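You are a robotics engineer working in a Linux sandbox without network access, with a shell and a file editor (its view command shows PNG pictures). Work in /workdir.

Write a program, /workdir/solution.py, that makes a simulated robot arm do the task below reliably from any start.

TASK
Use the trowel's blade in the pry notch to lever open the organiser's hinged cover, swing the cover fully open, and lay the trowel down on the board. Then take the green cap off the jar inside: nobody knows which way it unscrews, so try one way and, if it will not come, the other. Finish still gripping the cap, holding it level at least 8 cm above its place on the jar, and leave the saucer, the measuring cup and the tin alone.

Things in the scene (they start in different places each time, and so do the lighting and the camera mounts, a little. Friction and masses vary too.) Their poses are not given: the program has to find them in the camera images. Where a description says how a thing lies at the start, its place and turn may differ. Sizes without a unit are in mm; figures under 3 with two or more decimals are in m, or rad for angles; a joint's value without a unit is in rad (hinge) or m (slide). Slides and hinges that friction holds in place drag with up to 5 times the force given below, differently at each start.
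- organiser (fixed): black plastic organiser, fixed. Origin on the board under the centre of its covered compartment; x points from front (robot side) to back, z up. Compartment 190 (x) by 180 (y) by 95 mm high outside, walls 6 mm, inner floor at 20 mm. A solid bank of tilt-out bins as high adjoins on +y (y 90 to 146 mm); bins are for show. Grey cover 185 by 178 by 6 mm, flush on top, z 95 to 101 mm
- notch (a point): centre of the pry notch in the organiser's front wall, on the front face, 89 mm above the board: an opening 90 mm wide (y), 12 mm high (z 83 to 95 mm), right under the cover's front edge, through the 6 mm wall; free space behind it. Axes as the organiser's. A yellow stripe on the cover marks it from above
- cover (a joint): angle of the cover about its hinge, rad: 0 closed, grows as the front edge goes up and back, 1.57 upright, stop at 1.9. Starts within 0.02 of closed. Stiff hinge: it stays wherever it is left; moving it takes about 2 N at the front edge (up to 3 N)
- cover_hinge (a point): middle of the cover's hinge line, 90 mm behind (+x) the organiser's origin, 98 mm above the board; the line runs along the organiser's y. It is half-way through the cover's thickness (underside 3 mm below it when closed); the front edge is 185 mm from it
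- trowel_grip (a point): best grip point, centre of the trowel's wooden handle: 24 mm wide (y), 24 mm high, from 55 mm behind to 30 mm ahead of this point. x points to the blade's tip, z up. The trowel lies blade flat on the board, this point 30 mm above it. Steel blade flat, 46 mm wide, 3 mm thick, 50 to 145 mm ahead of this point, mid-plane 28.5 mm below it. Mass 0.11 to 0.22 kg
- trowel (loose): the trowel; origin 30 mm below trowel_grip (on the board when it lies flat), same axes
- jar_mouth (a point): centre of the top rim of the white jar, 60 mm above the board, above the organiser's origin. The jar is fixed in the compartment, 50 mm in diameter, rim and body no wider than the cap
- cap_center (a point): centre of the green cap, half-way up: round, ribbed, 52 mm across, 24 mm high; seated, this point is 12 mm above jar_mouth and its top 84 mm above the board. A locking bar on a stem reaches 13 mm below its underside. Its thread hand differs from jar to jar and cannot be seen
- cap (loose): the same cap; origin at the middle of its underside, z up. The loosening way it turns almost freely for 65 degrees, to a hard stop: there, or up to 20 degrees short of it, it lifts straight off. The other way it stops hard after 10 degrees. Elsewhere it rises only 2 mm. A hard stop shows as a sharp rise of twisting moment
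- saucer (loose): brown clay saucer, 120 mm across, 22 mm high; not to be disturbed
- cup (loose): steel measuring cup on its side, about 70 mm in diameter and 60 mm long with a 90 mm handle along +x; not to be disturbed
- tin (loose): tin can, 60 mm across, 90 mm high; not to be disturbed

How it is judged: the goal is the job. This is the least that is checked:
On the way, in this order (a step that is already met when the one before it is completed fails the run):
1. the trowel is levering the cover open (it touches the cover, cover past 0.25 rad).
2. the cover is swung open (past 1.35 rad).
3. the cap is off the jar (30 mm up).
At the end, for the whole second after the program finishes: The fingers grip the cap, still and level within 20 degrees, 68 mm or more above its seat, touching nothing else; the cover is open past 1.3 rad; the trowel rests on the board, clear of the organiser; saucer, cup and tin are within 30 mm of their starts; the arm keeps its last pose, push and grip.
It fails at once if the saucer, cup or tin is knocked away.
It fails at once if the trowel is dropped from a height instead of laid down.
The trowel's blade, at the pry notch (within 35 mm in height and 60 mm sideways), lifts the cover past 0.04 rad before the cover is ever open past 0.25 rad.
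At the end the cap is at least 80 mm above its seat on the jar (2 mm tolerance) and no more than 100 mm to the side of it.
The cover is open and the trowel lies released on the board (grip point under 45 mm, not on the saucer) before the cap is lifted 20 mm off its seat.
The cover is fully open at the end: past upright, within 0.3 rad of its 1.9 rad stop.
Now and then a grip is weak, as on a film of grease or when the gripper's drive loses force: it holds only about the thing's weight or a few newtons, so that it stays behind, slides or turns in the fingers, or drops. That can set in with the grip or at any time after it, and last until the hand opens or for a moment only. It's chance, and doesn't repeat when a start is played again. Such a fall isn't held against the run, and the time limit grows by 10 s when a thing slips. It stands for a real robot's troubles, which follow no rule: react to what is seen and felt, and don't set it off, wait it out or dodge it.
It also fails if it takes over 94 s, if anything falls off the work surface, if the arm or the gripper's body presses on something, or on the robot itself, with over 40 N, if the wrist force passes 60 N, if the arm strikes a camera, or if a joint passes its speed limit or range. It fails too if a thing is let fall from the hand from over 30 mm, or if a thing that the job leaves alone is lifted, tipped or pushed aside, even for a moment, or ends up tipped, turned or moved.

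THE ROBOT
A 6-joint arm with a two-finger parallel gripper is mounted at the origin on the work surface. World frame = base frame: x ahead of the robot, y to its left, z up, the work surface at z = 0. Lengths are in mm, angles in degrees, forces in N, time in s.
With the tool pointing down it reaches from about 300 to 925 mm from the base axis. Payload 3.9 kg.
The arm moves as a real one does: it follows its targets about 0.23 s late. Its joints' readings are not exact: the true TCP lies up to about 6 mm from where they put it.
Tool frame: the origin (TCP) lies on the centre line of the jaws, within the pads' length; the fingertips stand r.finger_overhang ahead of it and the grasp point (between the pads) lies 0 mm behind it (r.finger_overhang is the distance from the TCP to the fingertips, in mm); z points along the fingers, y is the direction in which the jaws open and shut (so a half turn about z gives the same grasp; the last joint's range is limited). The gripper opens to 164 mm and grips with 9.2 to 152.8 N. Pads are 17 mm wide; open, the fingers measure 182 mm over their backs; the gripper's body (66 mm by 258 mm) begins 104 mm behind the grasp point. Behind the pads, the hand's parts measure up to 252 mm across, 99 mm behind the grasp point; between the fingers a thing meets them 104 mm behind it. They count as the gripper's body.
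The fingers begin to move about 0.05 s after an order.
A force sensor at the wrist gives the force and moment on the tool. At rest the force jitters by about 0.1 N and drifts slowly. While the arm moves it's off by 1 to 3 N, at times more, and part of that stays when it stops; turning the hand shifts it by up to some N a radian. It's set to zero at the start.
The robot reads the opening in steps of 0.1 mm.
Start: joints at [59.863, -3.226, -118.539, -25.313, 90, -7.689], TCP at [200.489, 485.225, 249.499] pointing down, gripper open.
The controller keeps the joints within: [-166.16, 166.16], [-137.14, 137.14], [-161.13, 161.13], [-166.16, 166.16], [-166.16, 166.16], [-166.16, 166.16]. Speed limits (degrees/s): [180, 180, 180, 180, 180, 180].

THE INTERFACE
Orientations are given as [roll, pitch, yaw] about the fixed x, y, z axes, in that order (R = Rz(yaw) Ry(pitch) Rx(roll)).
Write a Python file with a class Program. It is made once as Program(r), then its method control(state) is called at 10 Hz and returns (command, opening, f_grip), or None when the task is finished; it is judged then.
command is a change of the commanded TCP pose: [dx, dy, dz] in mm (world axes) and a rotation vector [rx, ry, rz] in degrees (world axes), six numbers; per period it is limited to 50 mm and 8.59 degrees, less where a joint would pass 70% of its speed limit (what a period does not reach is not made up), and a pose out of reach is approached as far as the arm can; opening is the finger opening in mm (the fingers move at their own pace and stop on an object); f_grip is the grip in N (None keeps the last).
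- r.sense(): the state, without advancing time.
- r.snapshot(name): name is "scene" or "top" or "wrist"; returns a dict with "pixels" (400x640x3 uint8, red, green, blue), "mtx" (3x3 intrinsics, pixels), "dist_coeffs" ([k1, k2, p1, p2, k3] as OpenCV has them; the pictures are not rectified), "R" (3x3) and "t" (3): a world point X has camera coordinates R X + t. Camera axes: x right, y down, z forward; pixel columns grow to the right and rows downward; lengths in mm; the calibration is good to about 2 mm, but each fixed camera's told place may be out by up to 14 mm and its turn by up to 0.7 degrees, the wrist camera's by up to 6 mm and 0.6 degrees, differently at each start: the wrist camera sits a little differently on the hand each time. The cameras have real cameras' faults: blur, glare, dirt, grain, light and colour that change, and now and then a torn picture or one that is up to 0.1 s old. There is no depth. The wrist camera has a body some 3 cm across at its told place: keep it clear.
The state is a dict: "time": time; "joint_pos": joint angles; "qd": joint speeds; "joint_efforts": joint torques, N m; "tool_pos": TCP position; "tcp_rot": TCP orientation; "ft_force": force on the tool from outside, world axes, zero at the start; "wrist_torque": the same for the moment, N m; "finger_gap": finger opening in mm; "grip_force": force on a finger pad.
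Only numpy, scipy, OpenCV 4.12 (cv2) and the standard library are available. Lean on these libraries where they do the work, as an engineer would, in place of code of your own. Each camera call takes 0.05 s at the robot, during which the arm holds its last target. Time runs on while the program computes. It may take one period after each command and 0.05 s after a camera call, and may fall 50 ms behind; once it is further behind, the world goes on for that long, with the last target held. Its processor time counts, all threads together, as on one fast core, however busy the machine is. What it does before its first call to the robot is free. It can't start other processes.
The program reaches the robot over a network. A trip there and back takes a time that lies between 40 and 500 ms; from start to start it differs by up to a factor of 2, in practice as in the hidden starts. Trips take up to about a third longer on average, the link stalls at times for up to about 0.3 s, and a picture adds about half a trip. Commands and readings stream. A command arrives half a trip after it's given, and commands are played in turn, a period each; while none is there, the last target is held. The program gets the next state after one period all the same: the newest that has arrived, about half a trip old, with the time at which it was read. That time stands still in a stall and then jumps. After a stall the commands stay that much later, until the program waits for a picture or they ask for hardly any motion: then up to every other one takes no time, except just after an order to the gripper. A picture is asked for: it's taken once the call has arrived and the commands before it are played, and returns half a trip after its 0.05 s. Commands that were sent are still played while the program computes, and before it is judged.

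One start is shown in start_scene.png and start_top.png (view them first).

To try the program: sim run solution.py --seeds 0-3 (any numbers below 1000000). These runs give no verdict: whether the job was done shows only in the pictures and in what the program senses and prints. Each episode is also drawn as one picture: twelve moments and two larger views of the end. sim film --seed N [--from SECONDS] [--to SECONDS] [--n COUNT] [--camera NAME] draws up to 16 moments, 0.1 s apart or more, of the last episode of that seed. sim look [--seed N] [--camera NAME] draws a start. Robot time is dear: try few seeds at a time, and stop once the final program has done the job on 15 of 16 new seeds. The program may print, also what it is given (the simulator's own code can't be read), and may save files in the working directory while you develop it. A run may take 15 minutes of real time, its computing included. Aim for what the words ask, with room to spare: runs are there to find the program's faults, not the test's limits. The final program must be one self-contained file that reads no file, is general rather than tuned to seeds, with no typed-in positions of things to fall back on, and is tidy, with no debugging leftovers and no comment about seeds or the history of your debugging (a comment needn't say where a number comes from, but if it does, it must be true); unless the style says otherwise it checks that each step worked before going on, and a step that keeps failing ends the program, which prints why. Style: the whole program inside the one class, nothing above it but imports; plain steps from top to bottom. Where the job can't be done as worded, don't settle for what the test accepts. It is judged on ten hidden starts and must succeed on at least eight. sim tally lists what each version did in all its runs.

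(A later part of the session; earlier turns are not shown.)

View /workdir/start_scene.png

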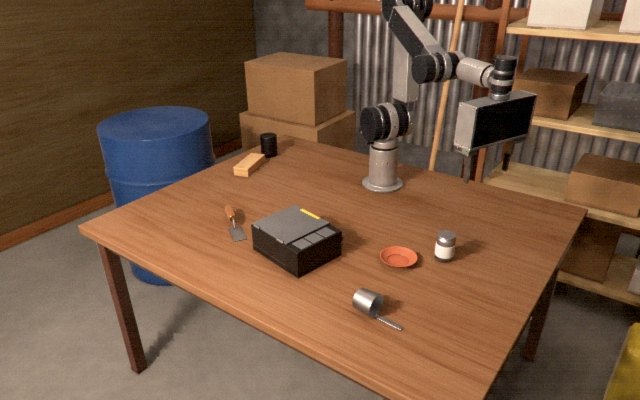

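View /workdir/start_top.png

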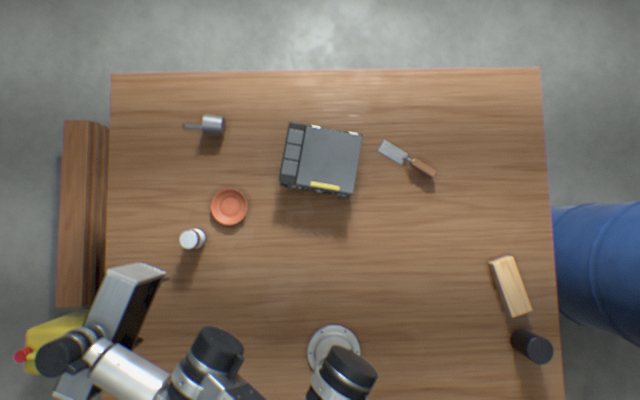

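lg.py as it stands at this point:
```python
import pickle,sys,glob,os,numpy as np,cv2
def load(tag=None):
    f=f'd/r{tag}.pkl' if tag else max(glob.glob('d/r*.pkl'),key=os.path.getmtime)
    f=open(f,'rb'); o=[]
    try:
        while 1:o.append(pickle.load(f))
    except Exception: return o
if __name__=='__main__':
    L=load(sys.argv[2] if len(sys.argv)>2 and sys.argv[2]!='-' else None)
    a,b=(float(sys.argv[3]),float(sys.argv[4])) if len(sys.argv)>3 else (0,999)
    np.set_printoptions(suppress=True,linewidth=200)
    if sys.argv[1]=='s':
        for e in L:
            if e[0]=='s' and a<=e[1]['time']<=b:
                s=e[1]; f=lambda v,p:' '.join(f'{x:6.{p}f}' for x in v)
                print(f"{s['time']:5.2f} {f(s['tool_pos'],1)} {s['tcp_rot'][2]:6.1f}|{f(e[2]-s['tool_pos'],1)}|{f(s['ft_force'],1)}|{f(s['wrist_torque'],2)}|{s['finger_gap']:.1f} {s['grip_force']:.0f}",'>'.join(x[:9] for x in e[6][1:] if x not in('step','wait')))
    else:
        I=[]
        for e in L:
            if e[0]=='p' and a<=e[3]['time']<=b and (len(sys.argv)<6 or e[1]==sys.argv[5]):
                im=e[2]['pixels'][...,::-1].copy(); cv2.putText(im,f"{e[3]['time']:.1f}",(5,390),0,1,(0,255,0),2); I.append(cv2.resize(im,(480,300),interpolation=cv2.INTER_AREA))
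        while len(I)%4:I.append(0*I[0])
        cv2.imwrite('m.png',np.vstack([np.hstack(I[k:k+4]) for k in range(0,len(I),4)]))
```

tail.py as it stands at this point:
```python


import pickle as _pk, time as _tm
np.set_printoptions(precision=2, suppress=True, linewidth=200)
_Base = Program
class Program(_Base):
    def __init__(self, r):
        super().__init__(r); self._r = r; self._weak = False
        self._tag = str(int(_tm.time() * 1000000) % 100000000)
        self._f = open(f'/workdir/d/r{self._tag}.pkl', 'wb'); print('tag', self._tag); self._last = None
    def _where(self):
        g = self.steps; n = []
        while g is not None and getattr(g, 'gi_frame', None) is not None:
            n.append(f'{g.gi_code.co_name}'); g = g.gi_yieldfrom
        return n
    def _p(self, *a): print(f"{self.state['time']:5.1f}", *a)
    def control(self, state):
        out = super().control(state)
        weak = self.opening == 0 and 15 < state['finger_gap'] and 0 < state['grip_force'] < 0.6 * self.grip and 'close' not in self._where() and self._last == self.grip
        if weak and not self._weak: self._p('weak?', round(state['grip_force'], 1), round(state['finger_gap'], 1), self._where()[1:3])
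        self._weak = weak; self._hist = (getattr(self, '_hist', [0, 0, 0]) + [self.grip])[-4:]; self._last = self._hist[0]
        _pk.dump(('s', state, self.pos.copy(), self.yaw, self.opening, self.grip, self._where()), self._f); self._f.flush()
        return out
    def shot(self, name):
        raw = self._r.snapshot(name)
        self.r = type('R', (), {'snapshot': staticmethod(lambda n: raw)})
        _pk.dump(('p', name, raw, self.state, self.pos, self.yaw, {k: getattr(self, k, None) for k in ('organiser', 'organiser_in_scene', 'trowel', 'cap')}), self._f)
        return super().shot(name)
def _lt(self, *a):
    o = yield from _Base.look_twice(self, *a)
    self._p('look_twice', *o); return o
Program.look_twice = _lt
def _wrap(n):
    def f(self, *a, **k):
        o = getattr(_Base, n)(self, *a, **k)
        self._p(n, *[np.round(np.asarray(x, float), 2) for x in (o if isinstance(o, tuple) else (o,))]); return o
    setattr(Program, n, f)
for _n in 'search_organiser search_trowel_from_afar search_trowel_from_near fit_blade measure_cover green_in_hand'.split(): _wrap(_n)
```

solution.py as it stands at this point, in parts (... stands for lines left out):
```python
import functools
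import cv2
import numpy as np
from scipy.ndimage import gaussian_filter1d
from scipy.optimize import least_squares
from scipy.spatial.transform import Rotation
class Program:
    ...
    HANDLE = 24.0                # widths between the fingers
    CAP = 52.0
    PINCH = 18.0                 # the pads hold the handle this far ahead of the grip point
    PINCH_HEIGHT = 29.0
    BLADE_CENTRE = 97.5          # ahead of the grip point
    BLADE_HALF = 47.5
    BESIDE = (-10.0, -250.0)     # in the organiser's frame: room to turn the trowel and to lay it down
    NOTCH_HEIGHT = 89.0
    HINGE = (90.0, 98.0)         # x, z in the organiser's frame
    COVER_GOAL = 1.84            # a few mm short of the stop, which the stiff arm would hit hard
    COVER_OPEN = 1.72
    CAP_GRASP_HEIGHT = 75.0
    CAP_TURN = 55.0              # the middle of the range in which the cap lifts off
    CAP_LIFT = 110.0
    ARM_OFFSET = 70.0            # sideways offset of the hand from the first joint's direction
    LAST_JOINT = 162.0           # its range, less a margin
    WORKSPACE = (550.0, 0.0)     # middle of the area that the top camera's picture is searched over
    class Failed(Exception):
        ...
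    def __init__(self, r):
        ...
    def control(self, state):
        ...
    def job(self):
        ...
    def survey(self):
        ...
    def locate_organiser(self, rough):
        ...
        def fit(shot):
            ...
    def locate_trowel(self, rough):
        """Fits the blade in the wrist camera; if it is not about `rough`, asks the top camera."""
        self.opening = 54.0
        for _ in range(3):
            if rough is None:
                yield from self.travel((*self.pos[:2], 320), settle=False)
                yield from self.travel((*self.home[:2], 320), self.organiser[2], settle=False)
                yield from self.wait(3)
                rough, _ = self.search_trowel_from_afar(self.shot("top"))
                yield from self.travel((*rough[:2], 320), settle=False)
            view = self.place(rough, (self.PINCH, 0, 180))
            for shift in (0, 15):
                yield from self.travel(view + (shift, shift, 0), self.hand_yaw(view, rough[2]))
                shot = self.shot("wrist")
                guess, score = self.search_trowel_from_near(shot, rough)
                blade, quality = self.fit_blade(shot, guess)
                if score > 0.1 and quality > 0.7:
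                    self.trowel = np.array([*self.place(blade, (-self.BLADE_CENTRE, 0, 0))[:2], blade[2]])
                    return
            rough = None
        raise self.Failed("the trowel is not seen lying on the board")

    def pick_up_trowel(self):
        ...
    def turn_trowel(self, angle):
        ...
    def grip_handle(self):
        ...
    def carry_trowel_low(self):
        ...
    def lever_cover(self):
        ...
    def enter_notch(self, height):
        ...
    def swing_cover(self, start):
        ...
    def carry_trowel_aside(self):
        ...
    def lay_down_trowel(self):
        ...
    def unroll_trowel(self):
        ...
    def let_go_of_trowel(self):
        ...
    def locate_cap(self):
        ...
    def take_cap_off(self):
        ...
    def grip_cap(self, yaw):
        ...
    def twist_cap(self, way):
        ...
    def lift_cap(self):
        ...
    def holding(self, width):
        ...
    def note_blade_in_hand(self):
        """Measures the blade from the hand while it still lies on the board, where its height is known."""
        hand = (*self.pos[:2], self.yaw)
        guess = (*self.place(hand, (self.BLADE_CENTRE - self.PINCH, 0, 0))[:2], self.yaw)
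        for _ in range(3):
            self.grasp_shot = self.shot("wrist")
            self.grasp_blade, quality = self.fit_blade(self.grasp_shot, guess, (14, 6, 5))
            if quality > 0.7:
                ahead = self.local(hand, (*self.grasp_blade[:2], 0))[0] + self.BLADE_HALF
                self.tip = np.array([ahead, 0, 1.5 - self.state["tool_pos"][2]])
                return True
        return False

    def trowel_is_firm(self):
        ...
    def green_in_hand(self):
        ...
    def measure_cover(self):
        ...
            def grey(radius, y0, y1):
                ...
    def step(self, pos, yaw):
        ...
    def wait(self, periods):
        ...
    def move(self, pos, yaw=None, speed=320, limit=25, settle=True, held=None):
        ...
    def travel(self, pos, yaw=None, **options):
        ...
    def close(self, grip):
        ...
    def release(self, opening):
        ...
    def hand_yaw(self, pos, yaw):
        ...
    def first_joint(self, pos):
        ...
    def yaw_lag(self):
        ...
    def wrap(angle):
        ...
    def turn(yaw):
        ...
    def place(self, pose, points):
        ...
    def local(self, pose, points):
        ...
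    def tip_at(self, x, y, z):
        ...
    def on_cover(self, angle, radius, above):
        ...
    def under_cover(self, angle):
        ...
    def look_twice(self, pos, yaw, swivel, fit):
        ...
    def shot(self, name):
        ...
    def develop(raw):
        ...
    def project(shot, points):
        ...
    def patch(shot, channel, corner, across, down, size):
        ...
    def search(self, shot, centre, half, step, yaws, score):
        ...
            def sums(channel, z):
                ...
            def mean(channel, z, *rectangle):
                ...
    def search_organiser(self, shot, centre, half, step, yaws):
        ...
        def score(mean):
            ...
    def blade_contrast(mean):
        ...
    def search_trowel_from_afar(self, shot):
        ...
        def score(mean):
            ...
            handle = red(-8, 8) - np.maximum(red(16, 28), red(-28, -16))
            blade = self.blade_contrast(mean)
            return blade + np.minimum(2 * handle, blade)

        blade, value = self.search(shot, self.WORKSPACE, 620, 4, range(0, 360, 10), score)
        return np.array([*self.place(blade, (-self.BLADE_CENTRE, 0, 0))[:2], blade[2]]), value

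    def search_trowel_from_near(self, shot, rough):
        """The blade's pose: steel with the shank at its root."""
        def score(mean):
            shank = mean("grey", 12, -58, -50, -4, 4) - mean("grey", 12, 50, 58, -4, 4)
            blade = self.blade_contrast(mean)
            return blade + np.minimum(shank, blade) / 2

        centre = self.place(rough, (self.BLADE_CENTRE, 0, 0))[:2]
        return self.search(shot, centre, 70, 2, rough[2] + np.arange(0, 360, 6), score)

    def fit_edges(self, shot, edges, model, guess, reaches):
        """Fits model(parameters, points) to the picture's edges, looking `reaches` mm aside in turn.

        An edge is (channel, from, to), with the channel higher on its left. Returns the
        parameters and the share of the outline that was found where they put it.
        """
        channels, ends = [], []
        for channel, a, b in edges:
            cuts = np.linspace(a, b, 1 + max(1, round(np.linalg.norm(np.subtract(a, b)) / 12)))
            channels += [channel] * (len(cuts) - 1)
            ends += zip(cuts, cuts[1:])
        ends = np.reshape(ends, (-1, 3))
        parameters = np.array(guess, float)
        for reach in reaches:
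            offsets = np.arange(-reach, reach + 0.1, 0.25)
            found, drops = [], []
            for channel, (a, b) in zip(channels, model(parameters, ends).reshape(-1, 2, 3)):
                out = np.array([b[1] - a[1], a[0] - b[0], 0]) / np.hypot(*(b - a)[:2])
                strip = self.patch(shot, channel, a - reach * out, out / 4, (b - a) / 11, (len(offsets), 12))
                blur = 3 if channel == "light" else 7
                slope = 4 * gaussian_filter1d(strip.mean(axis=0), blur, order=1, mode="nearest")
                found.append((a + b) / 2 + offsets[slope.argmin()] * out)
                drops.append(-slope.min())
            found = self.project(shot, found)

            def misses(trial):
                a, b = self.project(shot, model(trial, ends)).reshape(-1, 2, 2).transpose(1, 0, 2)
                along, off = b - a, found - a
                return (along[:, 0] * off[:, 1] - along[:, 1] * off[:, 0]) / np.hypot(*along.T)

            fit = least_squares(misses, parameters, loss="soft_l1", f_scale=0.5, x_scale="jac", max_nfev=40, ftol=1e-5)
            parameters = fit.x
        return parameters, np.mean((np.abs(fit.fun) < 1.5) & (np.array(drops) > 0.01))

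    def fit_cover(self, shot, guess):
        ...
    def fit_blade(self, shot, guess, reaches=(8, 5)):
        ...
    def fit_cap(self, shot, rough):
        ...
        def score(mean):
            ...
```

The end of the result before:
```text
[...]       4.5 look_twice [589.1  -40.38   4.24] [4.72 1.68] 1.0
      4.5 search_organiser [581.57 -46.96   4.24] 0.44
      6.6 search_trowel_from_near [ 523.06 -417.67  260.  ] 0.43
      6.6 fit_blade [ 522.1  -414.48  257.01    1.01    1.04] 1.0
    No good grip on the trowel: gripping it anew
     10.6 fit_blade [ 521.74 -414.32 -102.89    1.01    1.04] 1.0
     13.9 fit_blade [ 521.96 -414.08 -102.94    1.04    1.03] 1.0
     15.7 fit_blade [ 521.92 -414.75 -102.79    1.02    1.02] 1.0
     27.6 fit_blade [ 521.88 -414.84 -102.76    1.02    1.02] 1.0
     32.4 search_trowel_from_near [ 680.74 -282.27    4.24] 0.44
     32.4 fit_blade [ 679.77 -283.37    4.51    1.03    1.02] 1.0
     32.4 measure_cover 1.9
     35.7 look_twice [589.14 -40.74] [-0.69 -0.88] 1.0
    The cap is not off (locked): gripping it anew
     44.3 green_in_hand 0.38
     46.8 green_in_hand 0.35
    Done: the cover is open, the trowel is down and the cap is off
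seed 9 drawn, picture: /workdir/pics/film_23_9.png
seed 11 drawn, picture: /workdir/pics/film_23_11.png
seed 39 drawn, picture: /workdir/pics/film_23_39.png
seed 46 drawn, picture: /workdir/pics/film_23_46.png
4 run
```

```bash
cd /workdir; md5sum solution.py; sim run solution.py --seeds 2000-2003; sim run solution.py --seeds 2004-2007
```

```text
aede6fd8b5014c17be845ed711c2677d  solution.py
seed 2000: ran (50.35 s, 0.17 s of it while the program computed)
  peaks (forces smoothed over 0.04 s; joint_speed as a share of its limit): {'wrist_N': 4.81, 'joint_speed': 0.46}
  printed:
    Done: the cover is open, the trowel is down and the cap is off
seed 2001: ran (65.86 s, 0.17 s of it while the program computed)
  peaks (forces smoothed over 0.04 s; joint_speed as a share of its limit): {'wrist_N': 2.62, 'joint_speed': 0.44}
  printed:
    No good grip on the trowel: gripping it anew
    No good grip on the trowel: gripping it anew
    No good grip on the trowel: gripping it anew
    The trowel slipped as it was carried: gripping it anew
    The trowel slipped as it was carried: gripping it anew
    The trowel slipped as it was carried: gripping it anew
    The trowel slipped as it was carried: gripping it anew
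    The trowel slipped as it was carried: gripping it anew
    Giving up: no firm grip on the trowel
seed 2002: ran (47.67 s, 0.17 s of it while the program computed)
  peaks (forces smoothed over 0.04 s; joint_speed as a share of its limit): {'wrist_N': 6.52, 'joint_speed': 0.41}
  printed:
    The cap is not off (locked): gripping it anew
    Done: the cover is open, the trowel is down and the cap is off
seed 2003: ran (53.85 s, 0.28 s of it while the program computed)
  peaks (forces smoothed over 0.04 s; joint_speed as a share of its limit): {'wrist_N': 6.93, 'joint_speed': 0.39}
  printed:
    The trowel slipped as it was carried: gripping it anew
    Done: the cover is open, the trowel is down and the cap is off
seed 2000 drawn, picture: /workdir/pics/film_27_2000.png
seed 2001 drawn, picture: /workdir/pics/film_27_2001.png
seed 2002 drawn, picture: /workdir/pics/film_27_2002.png
seed 2003 drawn, picture: /workdir/pics/film_27_2003.png
4 run
seed 2004: ran (49.93 s, 0.16 s of it while the program computed)
  peaks (forces smoothed over 0.04 s; joint_speed as a share of its limit): {'wrist_N': 7.5, 'joint_speed': 0.46}
  printed:
    The cap is not off (locked): gripping it anew
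    Done: the cover is open, the trowel is down and the cap is off
seed 2005: ran (47.05 s, 0.23 s of it while the program computed)
  peaks (forces smoothed over 0.04 s; joint_speed as a share of its limit): {'wrist_N': 5.64, 'joint_speed': 0.44}
  printed:
    Done: the cover is open, the trowel is down and the cap is off
seed 2006: ran (42.78 s, 0.28 s of it while the program computed)
  peaks (forces smoothed over 0.04 s; joint_speed as a share of its limit): {'wrist_N': 5.57, 'joint_speed': 0.52}
  printed:
    Done: the cover is open, the trowel is down and the cap is off
seed 2007: ran (45.97 s, 0.25 s of it while the program computed)
  peaks (forces smoothed over 0.04 s; joint_speed as a share of its limit): {'wrist_N': 7.91, 'joint_speed': 0.4}
  printed:
    Done: the cover is open, the trowel is down and the cap is off
seed 2004 drawn, picture: /workdir/pics/film_31_2004.png
seed 2005 drawn, picture: /workdir/pics/film_31_2005.png
seed 2006 drawn, picture: /workdir/pics/film_31_2006.png
seed 2007 drawn, picture: /workdir/pics/film_31_2007.png
4 run
```

```bash
cd /workdir; (cat solution.py tail.py; echo "
_c = Program.control
Program.control = lambda s, st: None if st['time'] > 26 else _c(s, st)") > dev.py; sim run dev.py --seeds 2001; python3 lg.py p - 0 26 wrist; python3 lg.py s - 8.5 16 | cut -c1-140 | awk 'NR%2'
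```

View /workdir/pics/film_27_2001.png

View /workdir/m.png

```text
seed 2001: ran (27.45 s, 0.14 s of it while the program computed)
  peaks (forces smoothed over 0.04 s; joint_speed as a share of its limit): {'wrist_N': 2.62, 'joint_speed': 0.44}
  printed:
    tag 67913660
      0.0 search_organiser [600.43  59.07  15.  ] 0.41
      0.0 search_trowel_from_afar [ 508.71 -347.05   20.  ] 0.33
      2.8 search_organiser [596.38  49.92  13.  ] 0.48
      4.3 search_organiser [596.98  56.22  13.  ] 0.53
      4.3 look_twice [603.23  51.13  13.51] [-5.6   3.76] 1.0
      4.3 search_organiser [600.35  54.55  13.51] 0.44
      6.6 search_trowel_from_near [ 595.78 -324.44  188.  ] 0.17
      6.6 fit_blade [ 601.85 -322.79  202.08    1.03    1.03] 0.84
    No good grip on the trowel: gripping it anew
    No good grip on the trowel: gripping it anew
    No good grip on the trowel: gripping it anew
     21.3 search_trowel_from_near [ 606.31 -323.14   22.08] 0.18
     21.3 fit_blade [ 603.8  -322.8    22.48    1.02    1.02] 1.0
seed 2001 drawn, picture: /workdir/pics/film_32_2001.png
1 run
 8.56  615.3 -312.8  116.9  -86.7|  22.7    7.9  -16.4|   0.5   -0.5    0.6| -0.01  -0.02  -0.00|54.0 0 pick_up_t>travel>move
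 8.76  627.8 -308.8  108.1 -101.6|  22.8    7.9  -16.4|  -0.1    0.1   -1.0| -0.02  -0.03   0.00|54.0 0 pick_up_t>travel>move
 8.96  640.3 -304.8   99.3 -116.4|  22.7    7.9  -16.4|   0.9   -2.1    0.4| -0.01   0.01   0.00|54.0 0 pick_up_t>travel>move
 9.16  652.8 -300.8   90.4 -131.2|  20.7    7.3  -15.0|   0.2   -1.8   -0.8| -0.02  -0.02   0.01|54.0 0 pick_up_t>travel>move
 9.35  664.5 -297.0   82.1 -145.0|  11.1    4.1   -8.1|   0.8    0.6    0.5|  0.00  -0.03  -0.01|54.0 0 pick_up_t>travel>move
 9.55  672.4 -294.3   76.3 -154.5|   3.1    1.4   -2.3|   1.9   -0.0    0.2|  0.01  -0.06  -0.03|54.0 0 pick_up_t>travel>move
 9.76  675.0 -293.4   74.7 -157.4|   0.6    0.5   -0.7|   0.7   -1.6   -0.1| -0.01  -0.02  -0.01|54.0 0 pick_up_t>travel>move
 9.95  675.5 -292.9   74.6 -157.8|  -0.0   -0.1  -11.8|   0.8   -1.3   -0.0| -0.01  -0.01  -0.01|54.0 0 pick_up_t>move
10.16  676.7 -293.2   71.4 -157.9|  -1.2    0.3  -19.9|   1.2   -0.9    0.6| -0.03  -0.04  -0.01|54.0 0 pick_up_t>move
10.36  676.1 -292.7   60.9 -157.9|  -0.6   -0.2  -20.6|   0.4   -1.1    0.5| -0.01  -0.01  -0.01|54.0 0 pick_up_t>move
10.56  675.9 -292.6   49.7 -157.9|  -0.4   -0.3  -20.7|   0.2   -0.8    0.3| -0.01  -0.01  -0.02|54.0 0 pick_up_t>move
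10.62  675.9 -292.6   45.9 -157.9|  -0.4   -0.3  -16.9|   1.3   -1.2    0.2| -0.00  -0.01  -0.01|54.0 0 pick_up_t>move
10.95  675.7 -292.5   31.3 -157.9|  -0.1   -0.4   -2.3|   0.4   -1.1   -0.3| -0.01   0.01  -0.01|54.0 0 pick_up_t>move
11.15  675.8 -292.6   29.9 -157.9|  -0.3   -0.3   -0.9|   0.5   -1.1    0.1| -0.01  -0.02  -0.01|54.0 0 pick_up_t>grip_hand>close
11.35  675.8 -292.6   29.6 -157.9|  -0.3   -0.3   -0.6|   0.7   -1.1    0.1| -0.01  -0.02  -0.02|50.8 0 pick_up_t>grip_hand>close
11.56  675.8 -292.6   29.6 -157.9|  -0.3   -0.3   -0.6|   0.6   -1.0    0.2| -0.02  -0.01  -0.02|22.0 0 pick_up_t>grip_hand>close
11.76  675.8 -292.6   29.5 -157.9|  -0.2   -0.4   -0.5|   0.7   -1.0    0.2| -0.01  -0.01  -0.02|0.8 0 pick_up_t>grip_hand>close
11.96  675.8 -292.5   29.5 -157.9|  -0.2   -0.4   -0.5|   0.5   -1.0    0.3| -0.01   0.00  -0.02|0.5 0 pick_up_t>grip_hand>close
12.15  675.7 -292.5   29.5 -157.9|  -0.2   -0.4   -0.5|   0.6   -1.1    0.2| -0.03  -0.00  -0.01|0.5 0 pick_up_t>grip_hand>close
12.35  675.8 -292.5   29.5 -157.9|  -0.2   -0.4   -0.5|   0.6   -1.0    0.2| -0.01  -0.01  -0.02|0.5 0 pick_up_t>grip_hand>close
12.42  675.8 -292.5   29.5 -157.9|  -0.3   -0.4   -0.5|   0.7   -1.0    0.2| -0.01  -0.01  -0.01|0.5 0 pick_up_t>grip_hand>close
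12.76  675.8 -292.6   29.5 -157.9|  -0.2   -0.4   -0.5|   0.6   -1.0    0.2| -0.01  -0.01  -0.02|0.5 0 pick_up_t>grip_hand>close
12.96  675.8 -292.5   29.5 -157.9|  -0.2   -0.4   -0.5|   0.6   -1.0    0.2| -0.02  -0.01  -0.01|0.5 0 pick_up_t>grip_hand>close
13.16  675.7 -292.6   29.5 -157.9|  -0.2   -0.3   -0.5|   0.6   -1.0    0.2| -0.02  -0.01  -0.01|0.5 0 pick_up_t>grip_hand>close
13.35  675.7 -292.5   29.5 -157.9|  -0.2   -0.4   -0.5|   0.6   -1.0    0.2| -0.00  -0.01  -0.00|0.5 0 pick_up_t>grip_hand>close
13.56  675.7 -292.5   29.5 -157.9|  -0.2   -0.4   -0.5|   0.6   -1.1    0.2| -0.02  -0.01  -0.01|0.5 0 pick_up_t>grip_hand>release
13.76  675.8 -292.5   29.5 -157.9|  -0.2   -0.4   -0.5|   0.6   -1.0    0.2| -0.01  -0.00  -0.02|9.7 0 pick_up_t>grip_hand>release
13.96  675.8 -292.5   29.5 -157.9|  -0.2   -0.4   -0.5|   0.5   -1.0    0.2|  0.00   0.00  -0.02|38.6 0 pick_up_t>grip_hand>release
14.16  675.8 -292.5   29.5 -157.9|  -0.3   -0.4   -0.5|   0.5   -1.0    0.2| -0.01  -0.01  -0.00|53.6 0 pick_up_t>grip_hand>close
14.35  675.8 -292.5   29.5 -157.9|  -0.2   -0.4   -0.5|   0.6   -1.0    0.1| -0.02  -0.02  -0.01|31.8 0 pick_up_t>grip_hand>close
14.56  675.8 -292.6   29.5 -157.9|  -0.2   -0.3   -0.5|   0.6   -1.0    0.2| -0.01  -0.01  -0.01|3.0 0 pick_up_t>grip_hand>close
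14.76  675.8 -292.6   29.5 -157.9|  -0.3   -0.4   -0.5|   0.5   -1.0    0.2|  0.01  -0.01  -0.00|0.5 0 pick_up_t>grip_hand>close
14.96  675.8 -292.5   29.5 -157.9|  -0.2   -0.4   -0.5|   0.6   -1.0    0.2| -0.01  -0.02  -0.01|0.5 0 pick_up_t>grip_hand>close
15.16  675.8 -292.5   29.5 -157.9|  -0.3   -0.4   -0.5|   0.5   -1.0    0.2| -0.01  -0.01  -0.01|0.5 0 pick_up_t>grip_hand>close
15.35  675.7 -292.5   29.5 -157.9|  -0.2   -0.4   -0.5|   0.6   -1.0    0.2| -0.03  -0.01  -0.00|0.5 0 pick_up_t>grip_hand>close
15.56  675.8 -292.6   29.5 -157.9|  -0.2   -0.4   -0.5|   0.6   -1.0    0.2| -0.01   0.01  -0.01|0.5 0 pick_up_t>grip_hand>close
15.76  675.8 -292.6   29.5 -157.9|  -0.2   -0.4   -0.5|   0.6   -0.9    0.2| -0.01  -0.01  -0.01|0.5 0 pick_up_t>grip_hand>close
15.96  675.7 -292.6   29.5 -157.9|  -0.2   -0.4   -0.5|   0.7   -1.0    0.2| -0.02  -0.01  -0.02|0.5 0 pick_up_t>grip_hand>close
```

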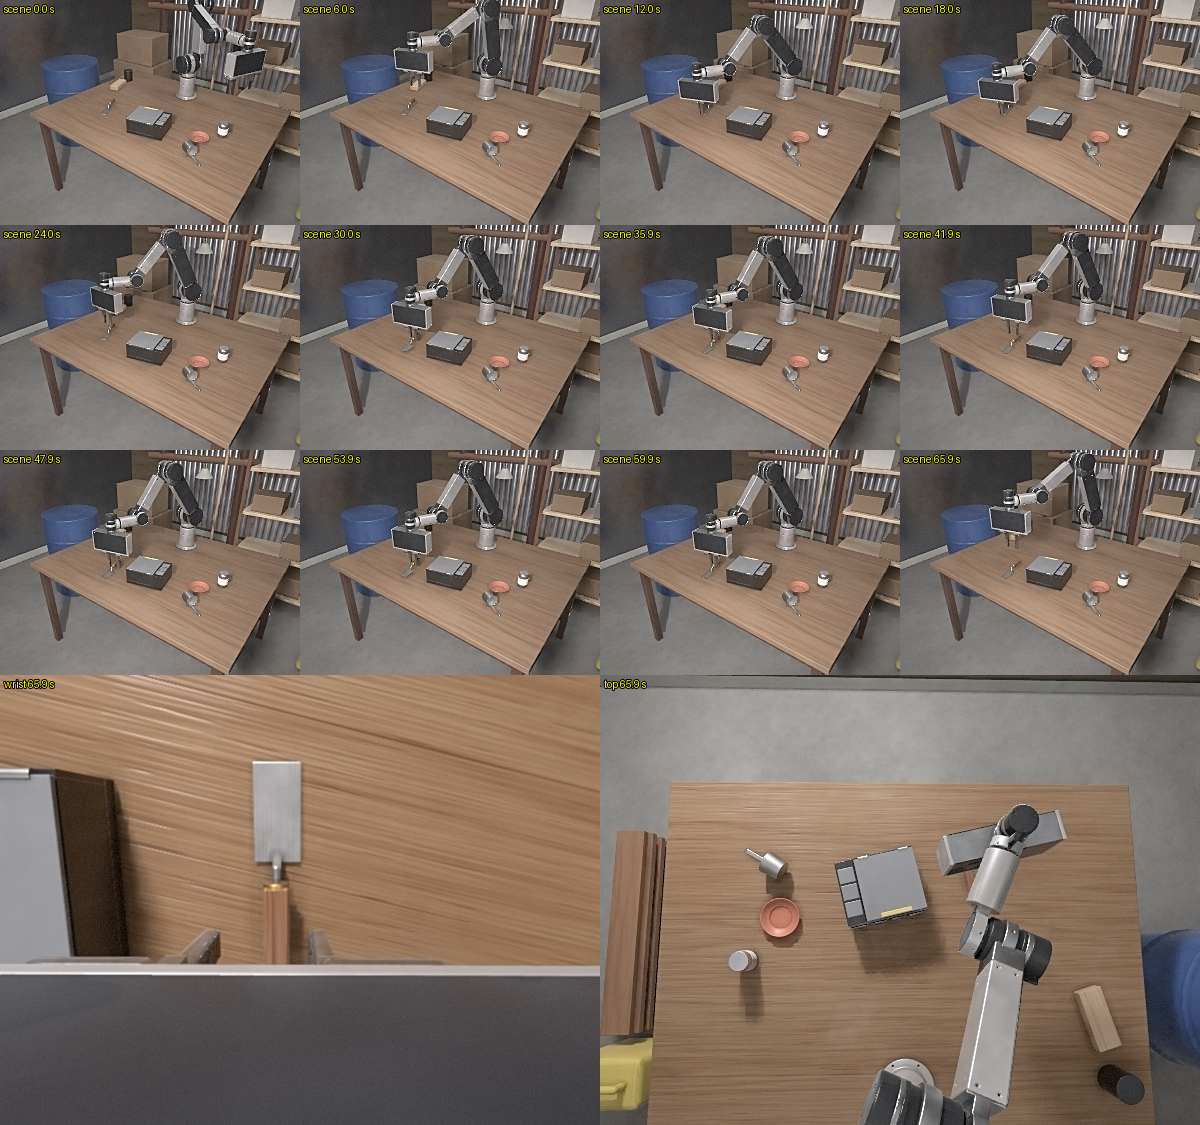

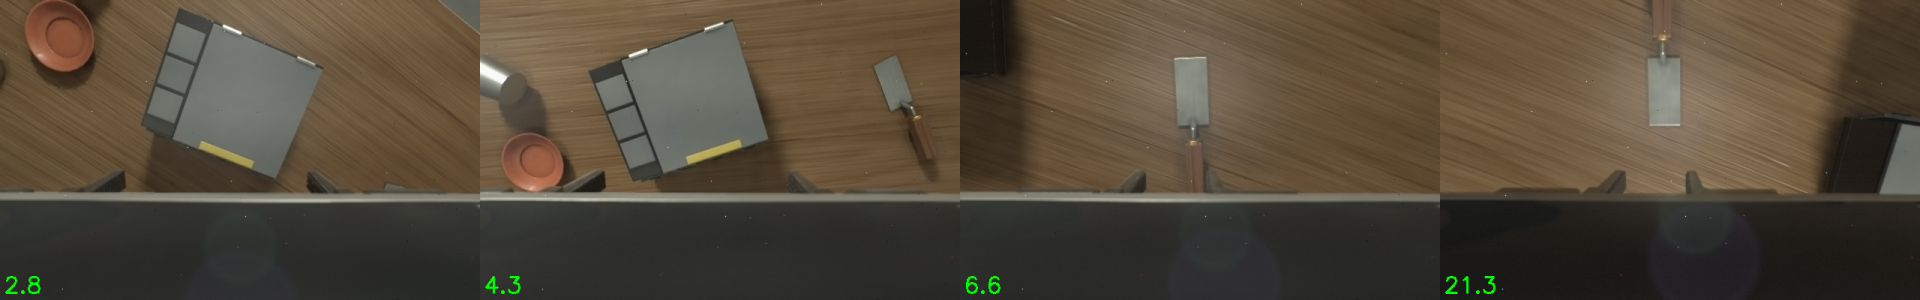

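```bash
cd /workdir; python3 - <<'E'
s=open('solution.py').read()
def rep(a,b):
    global s
    assert s.count(a)==1,a
    s=s.replace(a,b)
def block(a,b,new):
    global s
    i=s.index(a); j=s.index(b,i); s=s[:i]+new+s[j:]
block("    def search_trowel_from_near","    def fit_edges",'''    def fit_trowel(self, shot, rough):
        """The trowel's pose from close by, or None: the blade, with the shank and its brass ring at one end."""
        centre = self.place(rough, (self.BLADE_CENTRE, 0, 0))[:2]
        guess, contrast = self.search(shot, centre, 70, 2, rough[2] + np.arange(0, 180, 4), self.blade_contrast)
        blade, quality = self.fit_blade(shot, guess)
        ends = []
        for yaw in (blade[2], blade[2] + 180):
            pose, axes = (*blade[:2], yaw), self.turn(yaw).as_matrix().T
            line = self.patch(shot, "grey", self.place(pose, (-54, -3, 30)), -axes[0], axes[1], (28, 7)).mean(axis=0)
            ends.append((np.ptp(line), pose))
        (plain, _), (shank, pose) = sorted(ends)
        if contrast > 0.05 and quality > 0.7 and shank > 1.5 * plain:
            return np.array([*self.place(pose, (-self.BLADE_CENTRE, 0, 0))[:2], pose[2]])
        return None

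''')
block('''                shot = self.shot("wrist")
                guess, score = self.search_trowel_from_near''','''            rough = None''','''                self.trowel = self.fit_trowel(self.shot("wrist"), rough)
                if self.trowel is not None:
                    return
''')
open('solution.py','w').write(s)
E
sed -i 's/search_trowel_from_near/fit_trowel/; s/np.round(np.asarray(x, float), 2)/np.round(np.asarray(x, float), 3)/' tail.py
cat > t3.py <<'E'
from lg import *
import solution
np.set_printoptions(precision=2,suppress=True,linewidth=200)
P=solution.Program(None); P.camera_error=np.zeros(2)
rec=[]
_s=sorted
solution.sorted=lambda e:(rec.append([x[0] for x in e]),_s(e))[1]
fb=P.fit_blade; P.fit_blade=lambda *a:(lambda o:(rec.append(o[1]),o)[1])(fb(*a))
se=P.search; P.search=lambda *a:(lambda o:(rec.append(o[1]),o)[1])(se(*a))
for f in sorted(glob.glob('d/r*.pkl'),key=os.path.getmtime):
    for e in load(f[3:-4]):
        if e[0]=='p' and e[1]=='wrist' and abs(e[4][2]-180)<.1 and e[4][1]<0 and isinstance(e[6],dict):
            rough=np.array([*P.place((*e[4][:2],e[5]),(-18,0,0))[:2],e[5]]); rec.clear()
            t=P.fit_trowel(P.develop(e[2]),rough)
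            print(f,round(e[3]['time']),np.hstack(rec),None if t is None else round(P.wrap(t[2]-e[5])))
E
python3 t3.py
```

```text
d/r56685207.pkl 5 [0.3  1.   0.43 0.03] 3
d/r56484989.pkl 5 [0.24 1.   0.33 0.02] -3
d/r56679919.pkl 5 [0.25 1.   0.41 0.04] 1
d/r66945320.pkl 6 [0.24 1.   0.05 0.32] -9
d/r66945320.pkl 12 [0.24 1.   0.04 0.29] -11
d/r7257855.pkl 5 [0.24 1.   0.33 0.02] -3
d/r7257855.pkl 28 [0.31 1.   0.43 0.07] -1
d/r7254540.pkl 5 [0.25 1.   0.41 0.04] 1
d/r7254540.pkl 28 [0.17 1.   0.45 0.05] 1
d/r7294700.pkl 5 [0.3  1.   0.43 0.03] 3
d/r7294700.pkl 27 [0.3  1.   0.41 0.04] 0
d/r94570187.pkl 5 [0.24 1.   0.34 0.02] -3
d/r94570187.pkl 19 [0.25 1.   0.37 0.06] 0
d/r94570187.pkl 33 [0.25 1.   0.37 0.06] 0
d/r94570187.pkl 55 [0.31 1.   0.43 0.04] -3
d/r98197673.pkl 6 [0.24 1.   0.05 0.31] -9
d/r98197673.pkl 12 [0.25 1.   0.05 0.28] -10
d/r98197673.pkl 18 [0.24 1.   0.3  0.07] 0
d/r98197673.pkl 34 [0.28 1.   0.03 0.39] 0
d/r62077932.pkl 7 [0.24 1.   0.05 0.31] -9
d/r62077932.pkl 13 [0.24 1.   0.04 0.26] -7
d/r62077932.pkl 17 [0.23 1.   0.27 0.04] 0
d/r62077932.pkl 22 [0.23 1.   0.27 0.04] 0
d/r62077932.pkl 48 [0.27 1.   0.04 0.4 ] 0
d/r62077932.pkl 68 [0.26 1.   0.04 0.39] -1
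d/r40152773.pkl 7 [0.29 1.   0.45 0.04] -2
d/r40152773.pkl 31 [0.29 1.   0.47 0.03] -1
d/r40195766.pkl 6 [0.27 1.   0.03 0.44] -7
d/r40195766.pkl 31 [0.27 1.   0.39 0.02] -1
d/r40158164.pkl 7 [0.27 1.   0.38 0.05] 6
d/r40158164.pkl 33 [0.11 0.95 0.03 0.22] 0
d/r40181380.pkl 7 [0.23 1.   0.32 0.03] 180
d/r40181380.pkl 18 [0.27 1.   0.28 0.04] 0
d/r40181380.pkl 44 [0.26 1.   0.36 0.04] 0
d/r24120669.pkl 12 [0.29 1.   0.4  0.01] -5
d/r24120669.pkl 37 [0.3  1.   0.43 0.04] -1
d/r3173721.pkl 7 [0.29 1.   0.38 0.06] 7
d/r3173721.pkl 31 [0.27 1.   0.35 0.05] 0
d/r16800835.pkl 7 [0.31 1.   0.36 0.03] 2
d/r16800835.pkl 32 [0.31 1.   0.39 0.05] 0
d/r16727230.pkl 7 [0.26 1.   0.37 0.05] -2
d/r16727230.pkl 32 [0.23 1.   0.03 0.4 ] 1
d/r16727329.pkl 7 [0.26 1.   0.47 0.02] -4
d/r16727329.pkl 31 [0.26 1.   0.48 0.04] 0
d/r16727940.pkl 7 [0.31 1.   0.33 0.04] -3
d/r16727940.pkl 32 [0.31 1.   0.45 0.06] 0
d/r67913660.pkl 7 [0.11 0.95 0.04 0.28] 2
d/r67913660.pkl 21 [0.13 1.   0.29 0.03] -180
```

```bash
cd /workdir; (cat solution.py tail.py; echo "
_c = Program.control
Program.control = lambda s, st: None if st['time'] > 23 else _c(s, st)") > dev.py; sim run dev.py --seeds 2001 | grep -v search_; python3 lg.py p - 6 26 wrist
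```

View /workdir/m.png

```text
seed 2001: ran (24.43 s, 0.16 s of it while the program computed)
  peaks (forces smoothed over 0.04 s; joint_speed as a share of its limit): {'wrist_N': 2.58, 'joint_speed': 0.36}
  printed:
    tag 10449013
      4.3 look_twice [603.25  51.16  13.54] [-5.64  3.73] 1.0
      6.6 fit_blade [ 601.84 -322.77  202.12    1.03    1.03] 0.842
      6.6 fit_trowel [ 511.52 -359.48  382.12]
      9.5 fit_blade [ 602.26 -322.63   21.2     1.04    1.03] 1.0
     12.0 fit_blade [ 602.81 -326.3    21.44    1.06    1.19] 0.0
     12.0 fit_blade [ 602.91 -326.19   21.47    1.05    1.19] 0.0
     12.0 fit_blade [ 602.84 -326.2    21.47    1.06    1.19] 0.0
    The trowel slipped as it was carried: gripping it anew
     12.0 fit_blade [ 602.86 -326.25   21.43    1.06    1.19] 0.0
     12.0 fit_blade [ 602.9  -326.17   21.51    1.05    1.19] 0.0
     12.0 fit_blade [ 602.86 -326.23   21.52    1.06    1.19] 0.0
     16.1 fit_blade [ 726.09 -173.74   14.08    1.03    1.03] 1.0
     16.1 fit_trowel [ 631.52 -197.46   14.08]
     19.0 fit_blade [ 725.56 -174.12   12.97    1.04    1.03] 1.0
     20.0 fit_blade [ 725.51 -177.72   13.35    1.05    1.19] 0.0
     20.0 fit_blade [ 725.79 -177.65   13.27    1.05    1.19] 0.0
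     20.0 fit_blade [ 725.8  -177.66   13.26    1.05    1.19] 0.0
    The trowel slipped as it was carried: gripping it anew
     20.0 fit_blade [ 725.74 -177.7    13.26    1.05    1.19] 0.0
     20.0 fit_blade [ 725.79 -177.66   13.26    1.05    1.19] 0.0
     20.0 fit_blade [ 725.79 -177.62   13.29    1.05    1.18] 0.0
seed 2001 drawn, picture: /workdir/pics/film_33_2001.png
1 run
```

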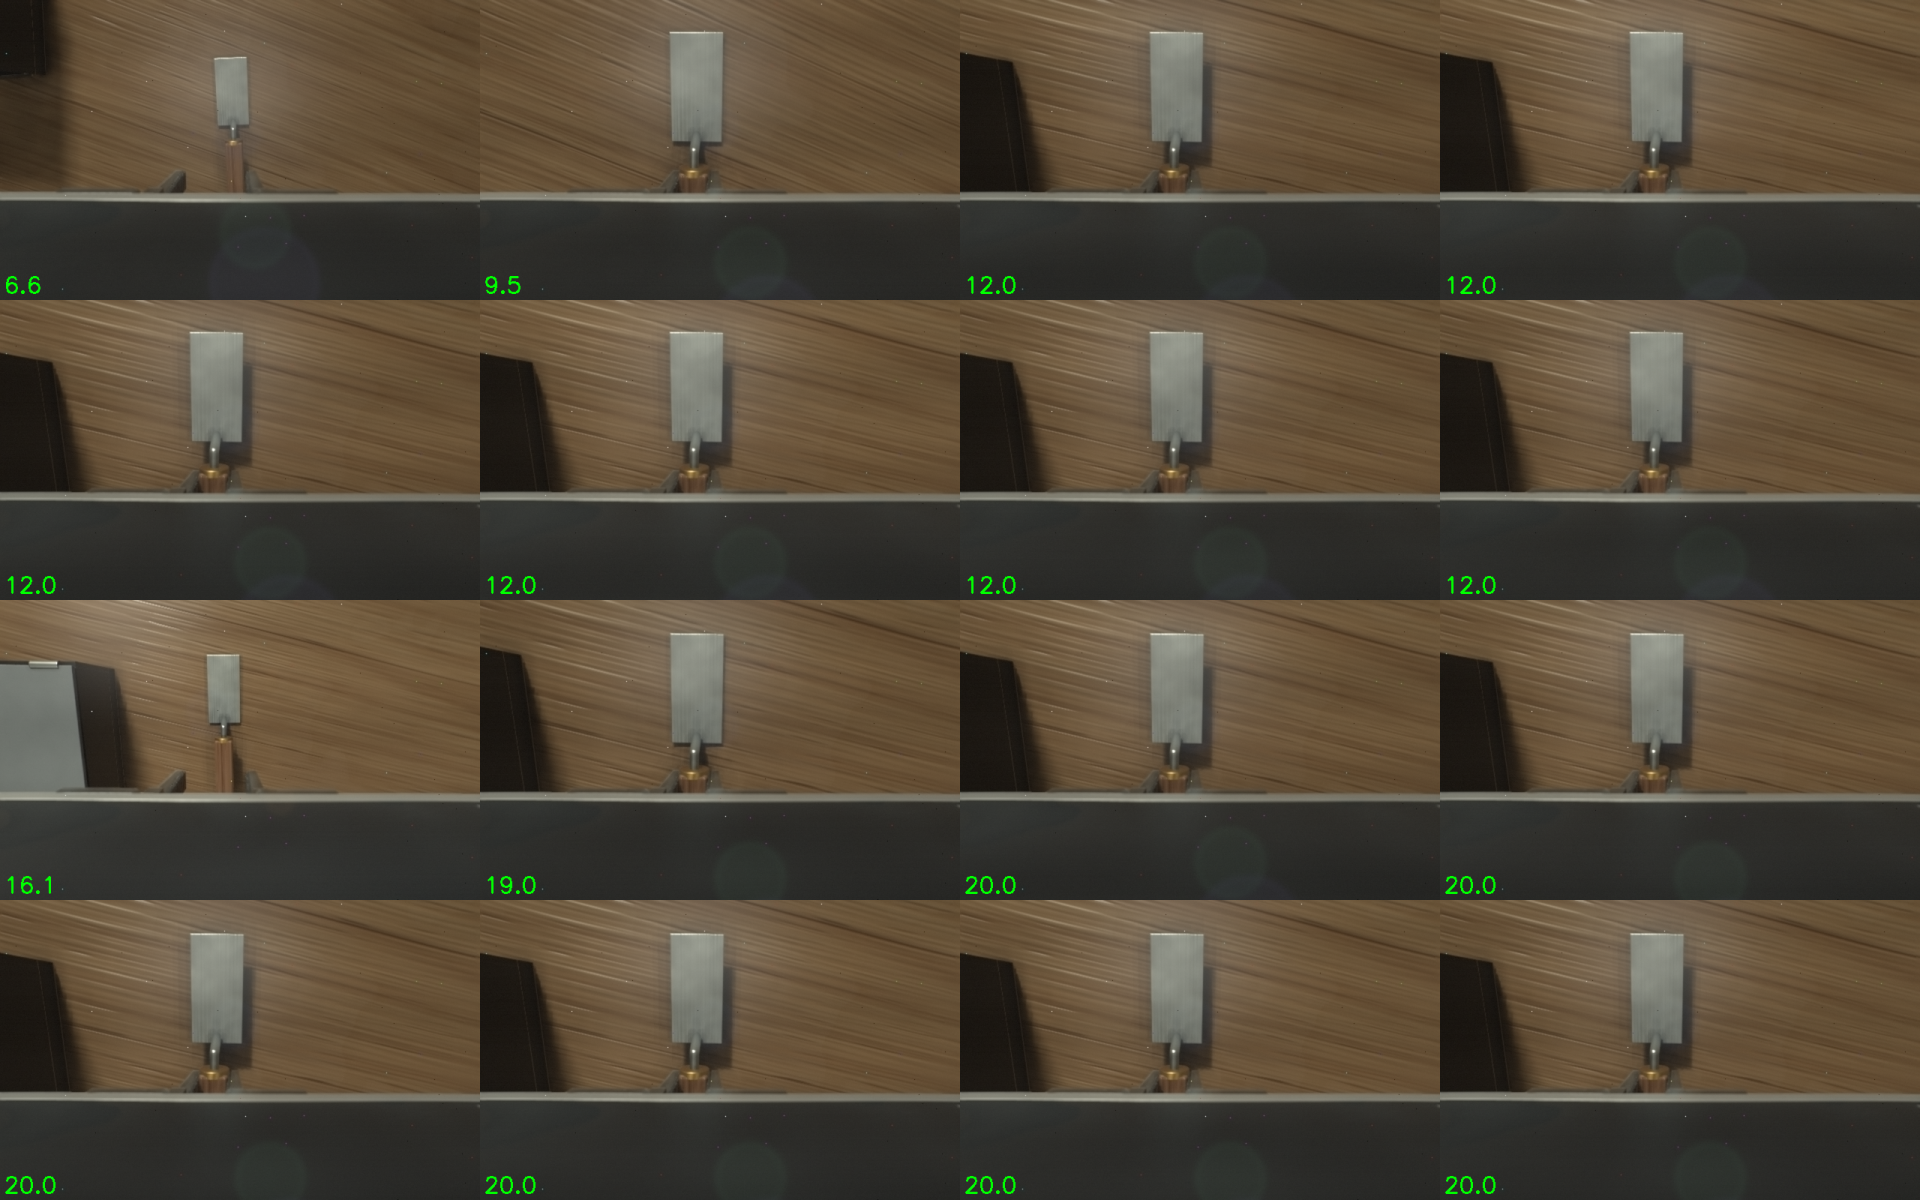

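```bash
cd /workdir; cat > t4.py <<'E'
from lg import *
import solution
np.set_printoptions(precision=1,suppress=True,linewidth=200)
P=solution.Program(None); P.camera_error=np.zeros(2)
K=(0,0.3,0.5,0.8)
def dv(raw,k):
    s=P.develop(raw); s['grey']=s['grey']+k*s['light']; return s
for f in sorted(glob.glob('d/r*.pkl'),key=os.path.getmtime):
    ref=None;last=None
    for e in load(f[3:-4]):
        if e[0]=='p' and e[1]=='wrist' and 20<e[3]['finger_gap']<26 and e[3]['time']!=last:
            last=e[3]['time']; out=''
            if e[4][2]<33:
                hand=(*e[4][:2],e[5]); g=(*P.place(hand,(80,0,0))[:2],e[5]); ref=[]
                for k in K:
                    s=dv(e[2],k); b,q=P.fit_blade(s,g,(14,6,5)); ref.append((s,b)); out+=f' |  ref {P.local(hand,(*b[:2],0))[0]:5.1f} {q:.2f}'
                if min(float(x[-4:]) for x in out.split(' |')[1:])>.94: continue
            elif ref:
                for k,(s0,b0) in zip(K,ref):
                    b,q=P.fit_blade(dict(dv(e[2],k),R=s0['R'],t=s0['t']),b0); a=P.local(b0,(*b[:2],0))[0]; l=(b[3]-b0[3])*47.5
                    out+=f' | {a+l:4.1f} {a:4.1f} {q:.2f}'
            print(f[3:-4].ljust(8),f'{last:4.0f} z{e[4][2]:3.0f}',out)
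E
python3 t4.py
```

```text
13384085    9 z139  | -5.1 -3.4 1.00 | -5.1 -3.3 1.00 | -5.1 -3.4 1.00 | -5.1 -3.4 1.00
13384085   12 z116  | -7.6 -4.8 0.84 | -5.0 -3.5 1.00 | -5.1 -3.5 1.00 | -5.0 -3.4 1.00
13445460    9 z139  | -0.0  0.0 1.00 | -0.0  0.0 1.00 |  0.1  0.0 1.00 |  0.2  0.0 1.00
13445460   12 z139  | -0.1 -0.1 1.00 |  0.4  0.2 1.00 |  0.7  0.3 1.00 |  0.9  0.4 1.00
13445460   13 z116  | -8.4 -4.4 0.84 | -0.2 -0.3 1.00 |  0.2 -0.0 1.00 |  0.3  0.1 1.00
13445460   18 z174  |  1.5  0.2 0.53 |  1.7  0.4 0.68 |  2.0  0.6 0.68 |  2.2  0.8 0.74
13445460   22 z270  |  5.9  2.5 0.00 | -2.6 -1.5 0.89 | -2.3 -1.4 0.89 | -2.2 -1.2 0.89
13445460   25 z267  | -0.6 -0.6 0.11 |  0.6  0.1 1.00 |  0.8  0.3 1.00 |  0.9  0.4 1.00
13445460   29 z 45  |  0.3 -0.2 1.00 |  0.3  0.1 1.00 |  0.5  0.2 1.00 |  0.5  0.3 1.00
56685207    8 z 59  | -0.1 -0.1 1.00 | -0.1 -0.1 1.00 |  0.1 -0.2 1.00 | -0.0 -0.2 1.00
56484989    9 z 59  | -0.2  0.0 1.00 | -0.0 -0.1 1.00 | -0.1 -0.1 1.00 | -0.0 -0.1 1.00
56679919    9 z 59  | -0.1 -0.0 1.00 | -0.2 -0.3 1.00 | -0.1 -0.3 1.00 | -0.1 -0.4 1.00
66945320   15 z 59  |  0.0  0.0 1.00 |  0.0  0.1 1.00 |  0.0 -0.0 1.00 |  0.1  0.0 1.00
7257855     9 z 59  | -0.2  0.1 1.00 | -0.1  0.0 1.00 | -0.1  0.0 1.00 |  0.0  0.0 1.00
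7257855    12 z144  | -0.3  0.3 1.00 | -0.4  0.6 1.00 | -0.3  0.9 0.89 | -0.4  1.0 0.89
7257855    24 z150  | -0.7  0.1 1.00 | -0.7  0.6 0.89 | -0.7  0.7 0.89 | -0.7  0.9 0.89
7254540     9 z 59  | -0.2  0.0 1.00 | -0.1 -0.2 1.00 |  0.0 -0.3 1.00 | -0.0 -0.3 1.00
7254540    11 z144  |  0.8  0.6 1.00 |  1.0  0.4 1.00 |  1.0  0.4 1.00 |  1.1  0.4 1.00
7254540    23 z150  |  0.3  0.5 1.00 |  0.7  0.3 1.00 |  0.7 -0.0 1.00 |  0.8 -0.7 1.00
7294700     8 z 59  | -0.1 -0.2 1.00 | -0.1 -0.2 1.00 |  0.0 -0.2 1.00 | -0.0 -0.2 1.00
7294700    11 z144  |  0.4  0.2 1.00 |  0.8  0.3 1.00 |  0.9  0.4 1.00 |  1.1  0.5 1.00
7294700    23 z150  |  0.4  0.2 1.00 |  0.8  0.2 1.00 |  1.1  0.2 1.00 |  1.1  0.3 1.00
94570187    9 z 59  | -0.2  0.0 1.00 | -0.1  0.0 1.00 | -0.1 -0.0 1.00 |  0.1  0.0 1.00
94570187   12 z144  | -3.7 -1.8 1.00 | -3.7 -1.5 1.00 | -3.7 -1.2 0.89 | -3.6 -0.9 0.89
94570187   14 z150  | -3.9 -1.9 1.00 | -3.9 -1.5 1.00 | -3.9 -1.1 0.89 | -3.8 -0.5 0.89
94570187   23 z 59  | -0.1 -0.0 1.00 | -0.1  0.0 1.00 | -0.1  0.2 1.00 | -0.1  0.2 0.89
94570187   25 z144  | -6.5 -4.3 1.00 | -6.5 -4.0 1.00 | -6.4 -3.8 0.89 | -6.4 -3.8 0.89
94570187   28 z150  | -6.6 -4.3 1.00 | -6.6 -4.1 1.00 | -6.6 -3.8 0.89 | -6.7 -3.2 0.00
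94570187   37 z 59  | -0.1  0.0 1.00 | -0.1  0.0 1.00 | -0.1  0.2 1.00 | -0.0  0.3 0.89
94570187   38 z144  |  0.0  0.2 1.00 | -0.1  0.3 1.00 | -0.0  0.4 0.89 |  0.1  0.5 0.89
94570187   50 z150  | -0.2  0.1 1.00 | -0.3  0.4 0.89 | -0.3  0.6 0.89 | -0.3  0.6 0.89
98197673   22 z 59  | -0.0 -0.1 1.00 |  0.0 -0.1 1.00 |  0.1 -0.1 1.00 |  0.1  0.0 1.00
98197673   26 z144  | -5.7 -4.0 1.00 | -5.7 -3.8 1.00 | -5.6 -3.8 1.00 | -5.7 -3.8 1.00
98197673   28 z150  | -5.5 -3.8 1.00 | -5.6 -3.8 1.00 | -5.6 -3.8 1.00 | -5.6 -3.7 1.00
62077932   29 z 47  |  0.0 -0.3 1.00 |  0.0 -0.1 1.00 | -0.1 -0.0 1.00 |  0.1 -0.1 1.00
62077932   31 z133  |  0.2  0.2 1.00 |  0.2  0.2 1.00 |  0.1  0.2 1.00 |  0.3  0.3 1.00
62077932   41 z150  |  0.9  2.3 0.32 |  2.3  1.5 0.47 |  1.8  1.6 0.42 |  2.1  1.6 0.47
62077932   53 z 47  | -0.1 -0.6 1.00 |  0.0 -0.5 1.00 | -0.2 -0.6 1.00 | -0.1 -0.6 1.00
62077932   54 z133  |  0.0 -0.1 1.00 |  0.2 -0.2 1.00 |  0.1 -0.2 1.00 |  0.1 -0.3 1.00
62077932   63 z150  |  0.0 -0.1 1.00 |  0.1 -0.2 1.00 |  0.1 -0.2 1.00 |  0.0 -0.3 1.00
40152773   13 z 47  |  0.2 -0.0 1.00 |  0.1 -0.2 1.00 |  0.2 -0.0 1.00 |  0.2 -0.1 1.00
40152773   15 z133  |  0.7  0.3 1.00 |  0.8  0.3 1.00 |  0.8  0.4 1.00 |  0.9  0.4 1.00
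40152773   26 z150  |  0.4  0.1 1.00 |  0.5  0.1 1.00 |  0.5  0.1 1.00 |  0.6  0.1 1.00
40195766   12 z 47  | -0.1 -0.3 1.00 |  0.0 -0.1 1.00 | -0.0 -0.1 1.00 |  0.1  0.1 1.00
40195766   14 z133  |  0.4  0.3 1.00 |  0.3  0.2 1.00 |  0.3  0.2 1.00 |  0.4  0.3 1.00
40195766   26 z150  | -0.1 -0.1 1.00 |  0.1 -0.0 1.00 | -0.0 -0.1 1.00 |  0.2 -0.0 1.00
40158164   14 z 47  | -0.1 -0.5 0.74 | -0.1  0.1 1.00 | -0.1  0.1 1.00 | -0.1  0.2 1.00
40158164   16 z133  |  0.2  0.4 1.00 |  0.4  0.5 1.00 |  0.4  0.5 1.00 |  0.4  0.6 1.00
40158164   28 z150  | -0.2  0.2 1.00 |  0.1  0.2 1.00 |  0.1  0.3 1.00 |  0.0  0.3 1.00
40181380   15 z 48  | -8.3 -6.0 1.00 | -8.7 -5.8 1.00 | -8.8 -5.9 1.00 | -8.7 -5.8 1.00
40181380   25 z 47  |  0.1 -0.2 1.00 |  0.7  0.6 1.00 |  0.7  0.7 1.00 |  0.9  0.8 1.00
40181380   27 z133  |  0.2  0.4 1.00 |  0.9  0.9 1.00 |  0.9  1.1 1.00 |  1.2  1.2 1.00
40181380   39 z150  |  0.2  0.4 1.00 |  0.9  1.0 1.00 |  1.0  1.1 1.00 |  1.2  1.3 1.00
24120669   18 z 47  |  0.2 -0.2 1.00 |  0.3 -0.0 1.00 |  0.4 -0.0 1.00 |  0.4  0.0 1.00
24120669   20 z133  |  0.4  0.2 1.00 |  0.6  0.3 1.00 |  0.8  0.4 1.00 |  0.9  0.5 1.00
24120669   32 z150  |  0.2  0.3 1.00 |  0.4  0.4 1.00 |  0.6  0.4 1.00 |  0.6  0.5 1.00
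3173721    12 z 47  | -0.1 -0.5 1.00 | -0.1 -0.5 1.00 | -0.1 -0.5 1.00 | -0.1 -0.4 1.00
3173721    14 z133  |  0.1  0.0 1.00 |  0.1 -0.1 1.00 |  0.2  0.0 1.00 |  0.2  0.1 1.00
3173721    26 z150  |  0.0  0.1 1.00 |  0.1  0.0 1.00 |  0.1  0.0 1.00 |  0.1  0.2 1.00
16800835   14 z 47  |  0.0 -0.1 1.00 |  0.3  0.2 1.00 |  0.3  0.2 1.00 |  0.4  0.2 1.00
16800835   15 z133  |  0.4  0.5 1.00 |  0.6  0.5 1.00 |  0.7  0.6 1.00 |  0.9  0.6 1.00
16800835   27 z150  |  0.2  0.4 1.00 |  0.4  0.5 1.00 |  0.6  0.5 1.00 |  0.7  0.6 1.00
16727230   13 z 47  |  0.1 -0.2 1.00 |  0.2  0.0 1.00 |  0.3  0.1 1.00 |  0.4  0.1 1.00
16727230   15 z133  |  0.2  0.2 1.00 |  0.6  0.4 1.00 |  0.7  0.4 1.00 |  0.7  0.4 1.00
16727230   27 z150  |  0.1  0.2 1.00 |  0.6  0.4 1.00 |  0.7  0.4 1.00 |  0.8  0.6 1.00
16727329   12 z 47  |  0.0 -0.3 1.00 |  0.0 -0.2 1.00 |  0.0 -0.3 1.00 | -0.1 -0.4 1.00
16727329   14 z133  |  0.3  0.2 1.00 |  0.4  0.2 1.00 |  0.3  0.1 1.00 |  0.3  0.1 1.00
16727329   26 z150  |  0.3  0.1 1.00 |  0.3  0.1 1.00 |  0.3  0.1 1.00 |  0.3  0.1 1.00
16727940   11 z 29  |  ref  84.1 1.00 |  ref  83.9 1.00 |  ref  83.9 1.00 |  ref  80.8 0.00
16727940   14 z 47  |  0.7 -0.3 1.00 |  1.2  0.3 1.00 |  1.5  0.5 1.00 |  1.6  3.6 1.00
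16727940   16 z133  |  0.9  0.4 1.00 |  1.2  0.6 1.00 |  1.4  0.8 1.00 |  1.7  4.0 1.00
16727940   28 z150  |  1.0  0.5 1.00 |  1.8  1.0 0.95 |  2.2  1.2 0.95 |  2.5  4.6 0.95
10449013   12 z 47  | -0.1 -0.7 0.00 | -0.2 -0.0 1.00 | -0.1 -0.0 1.00 | -0.2 -0.1 1.00
10449013   20 z 47  | -0.0 -0.9 0.00 |  0.0  0.0 1.00 | -0.1 -0.1 1.00 | -0.1 -0.2 1.00
```

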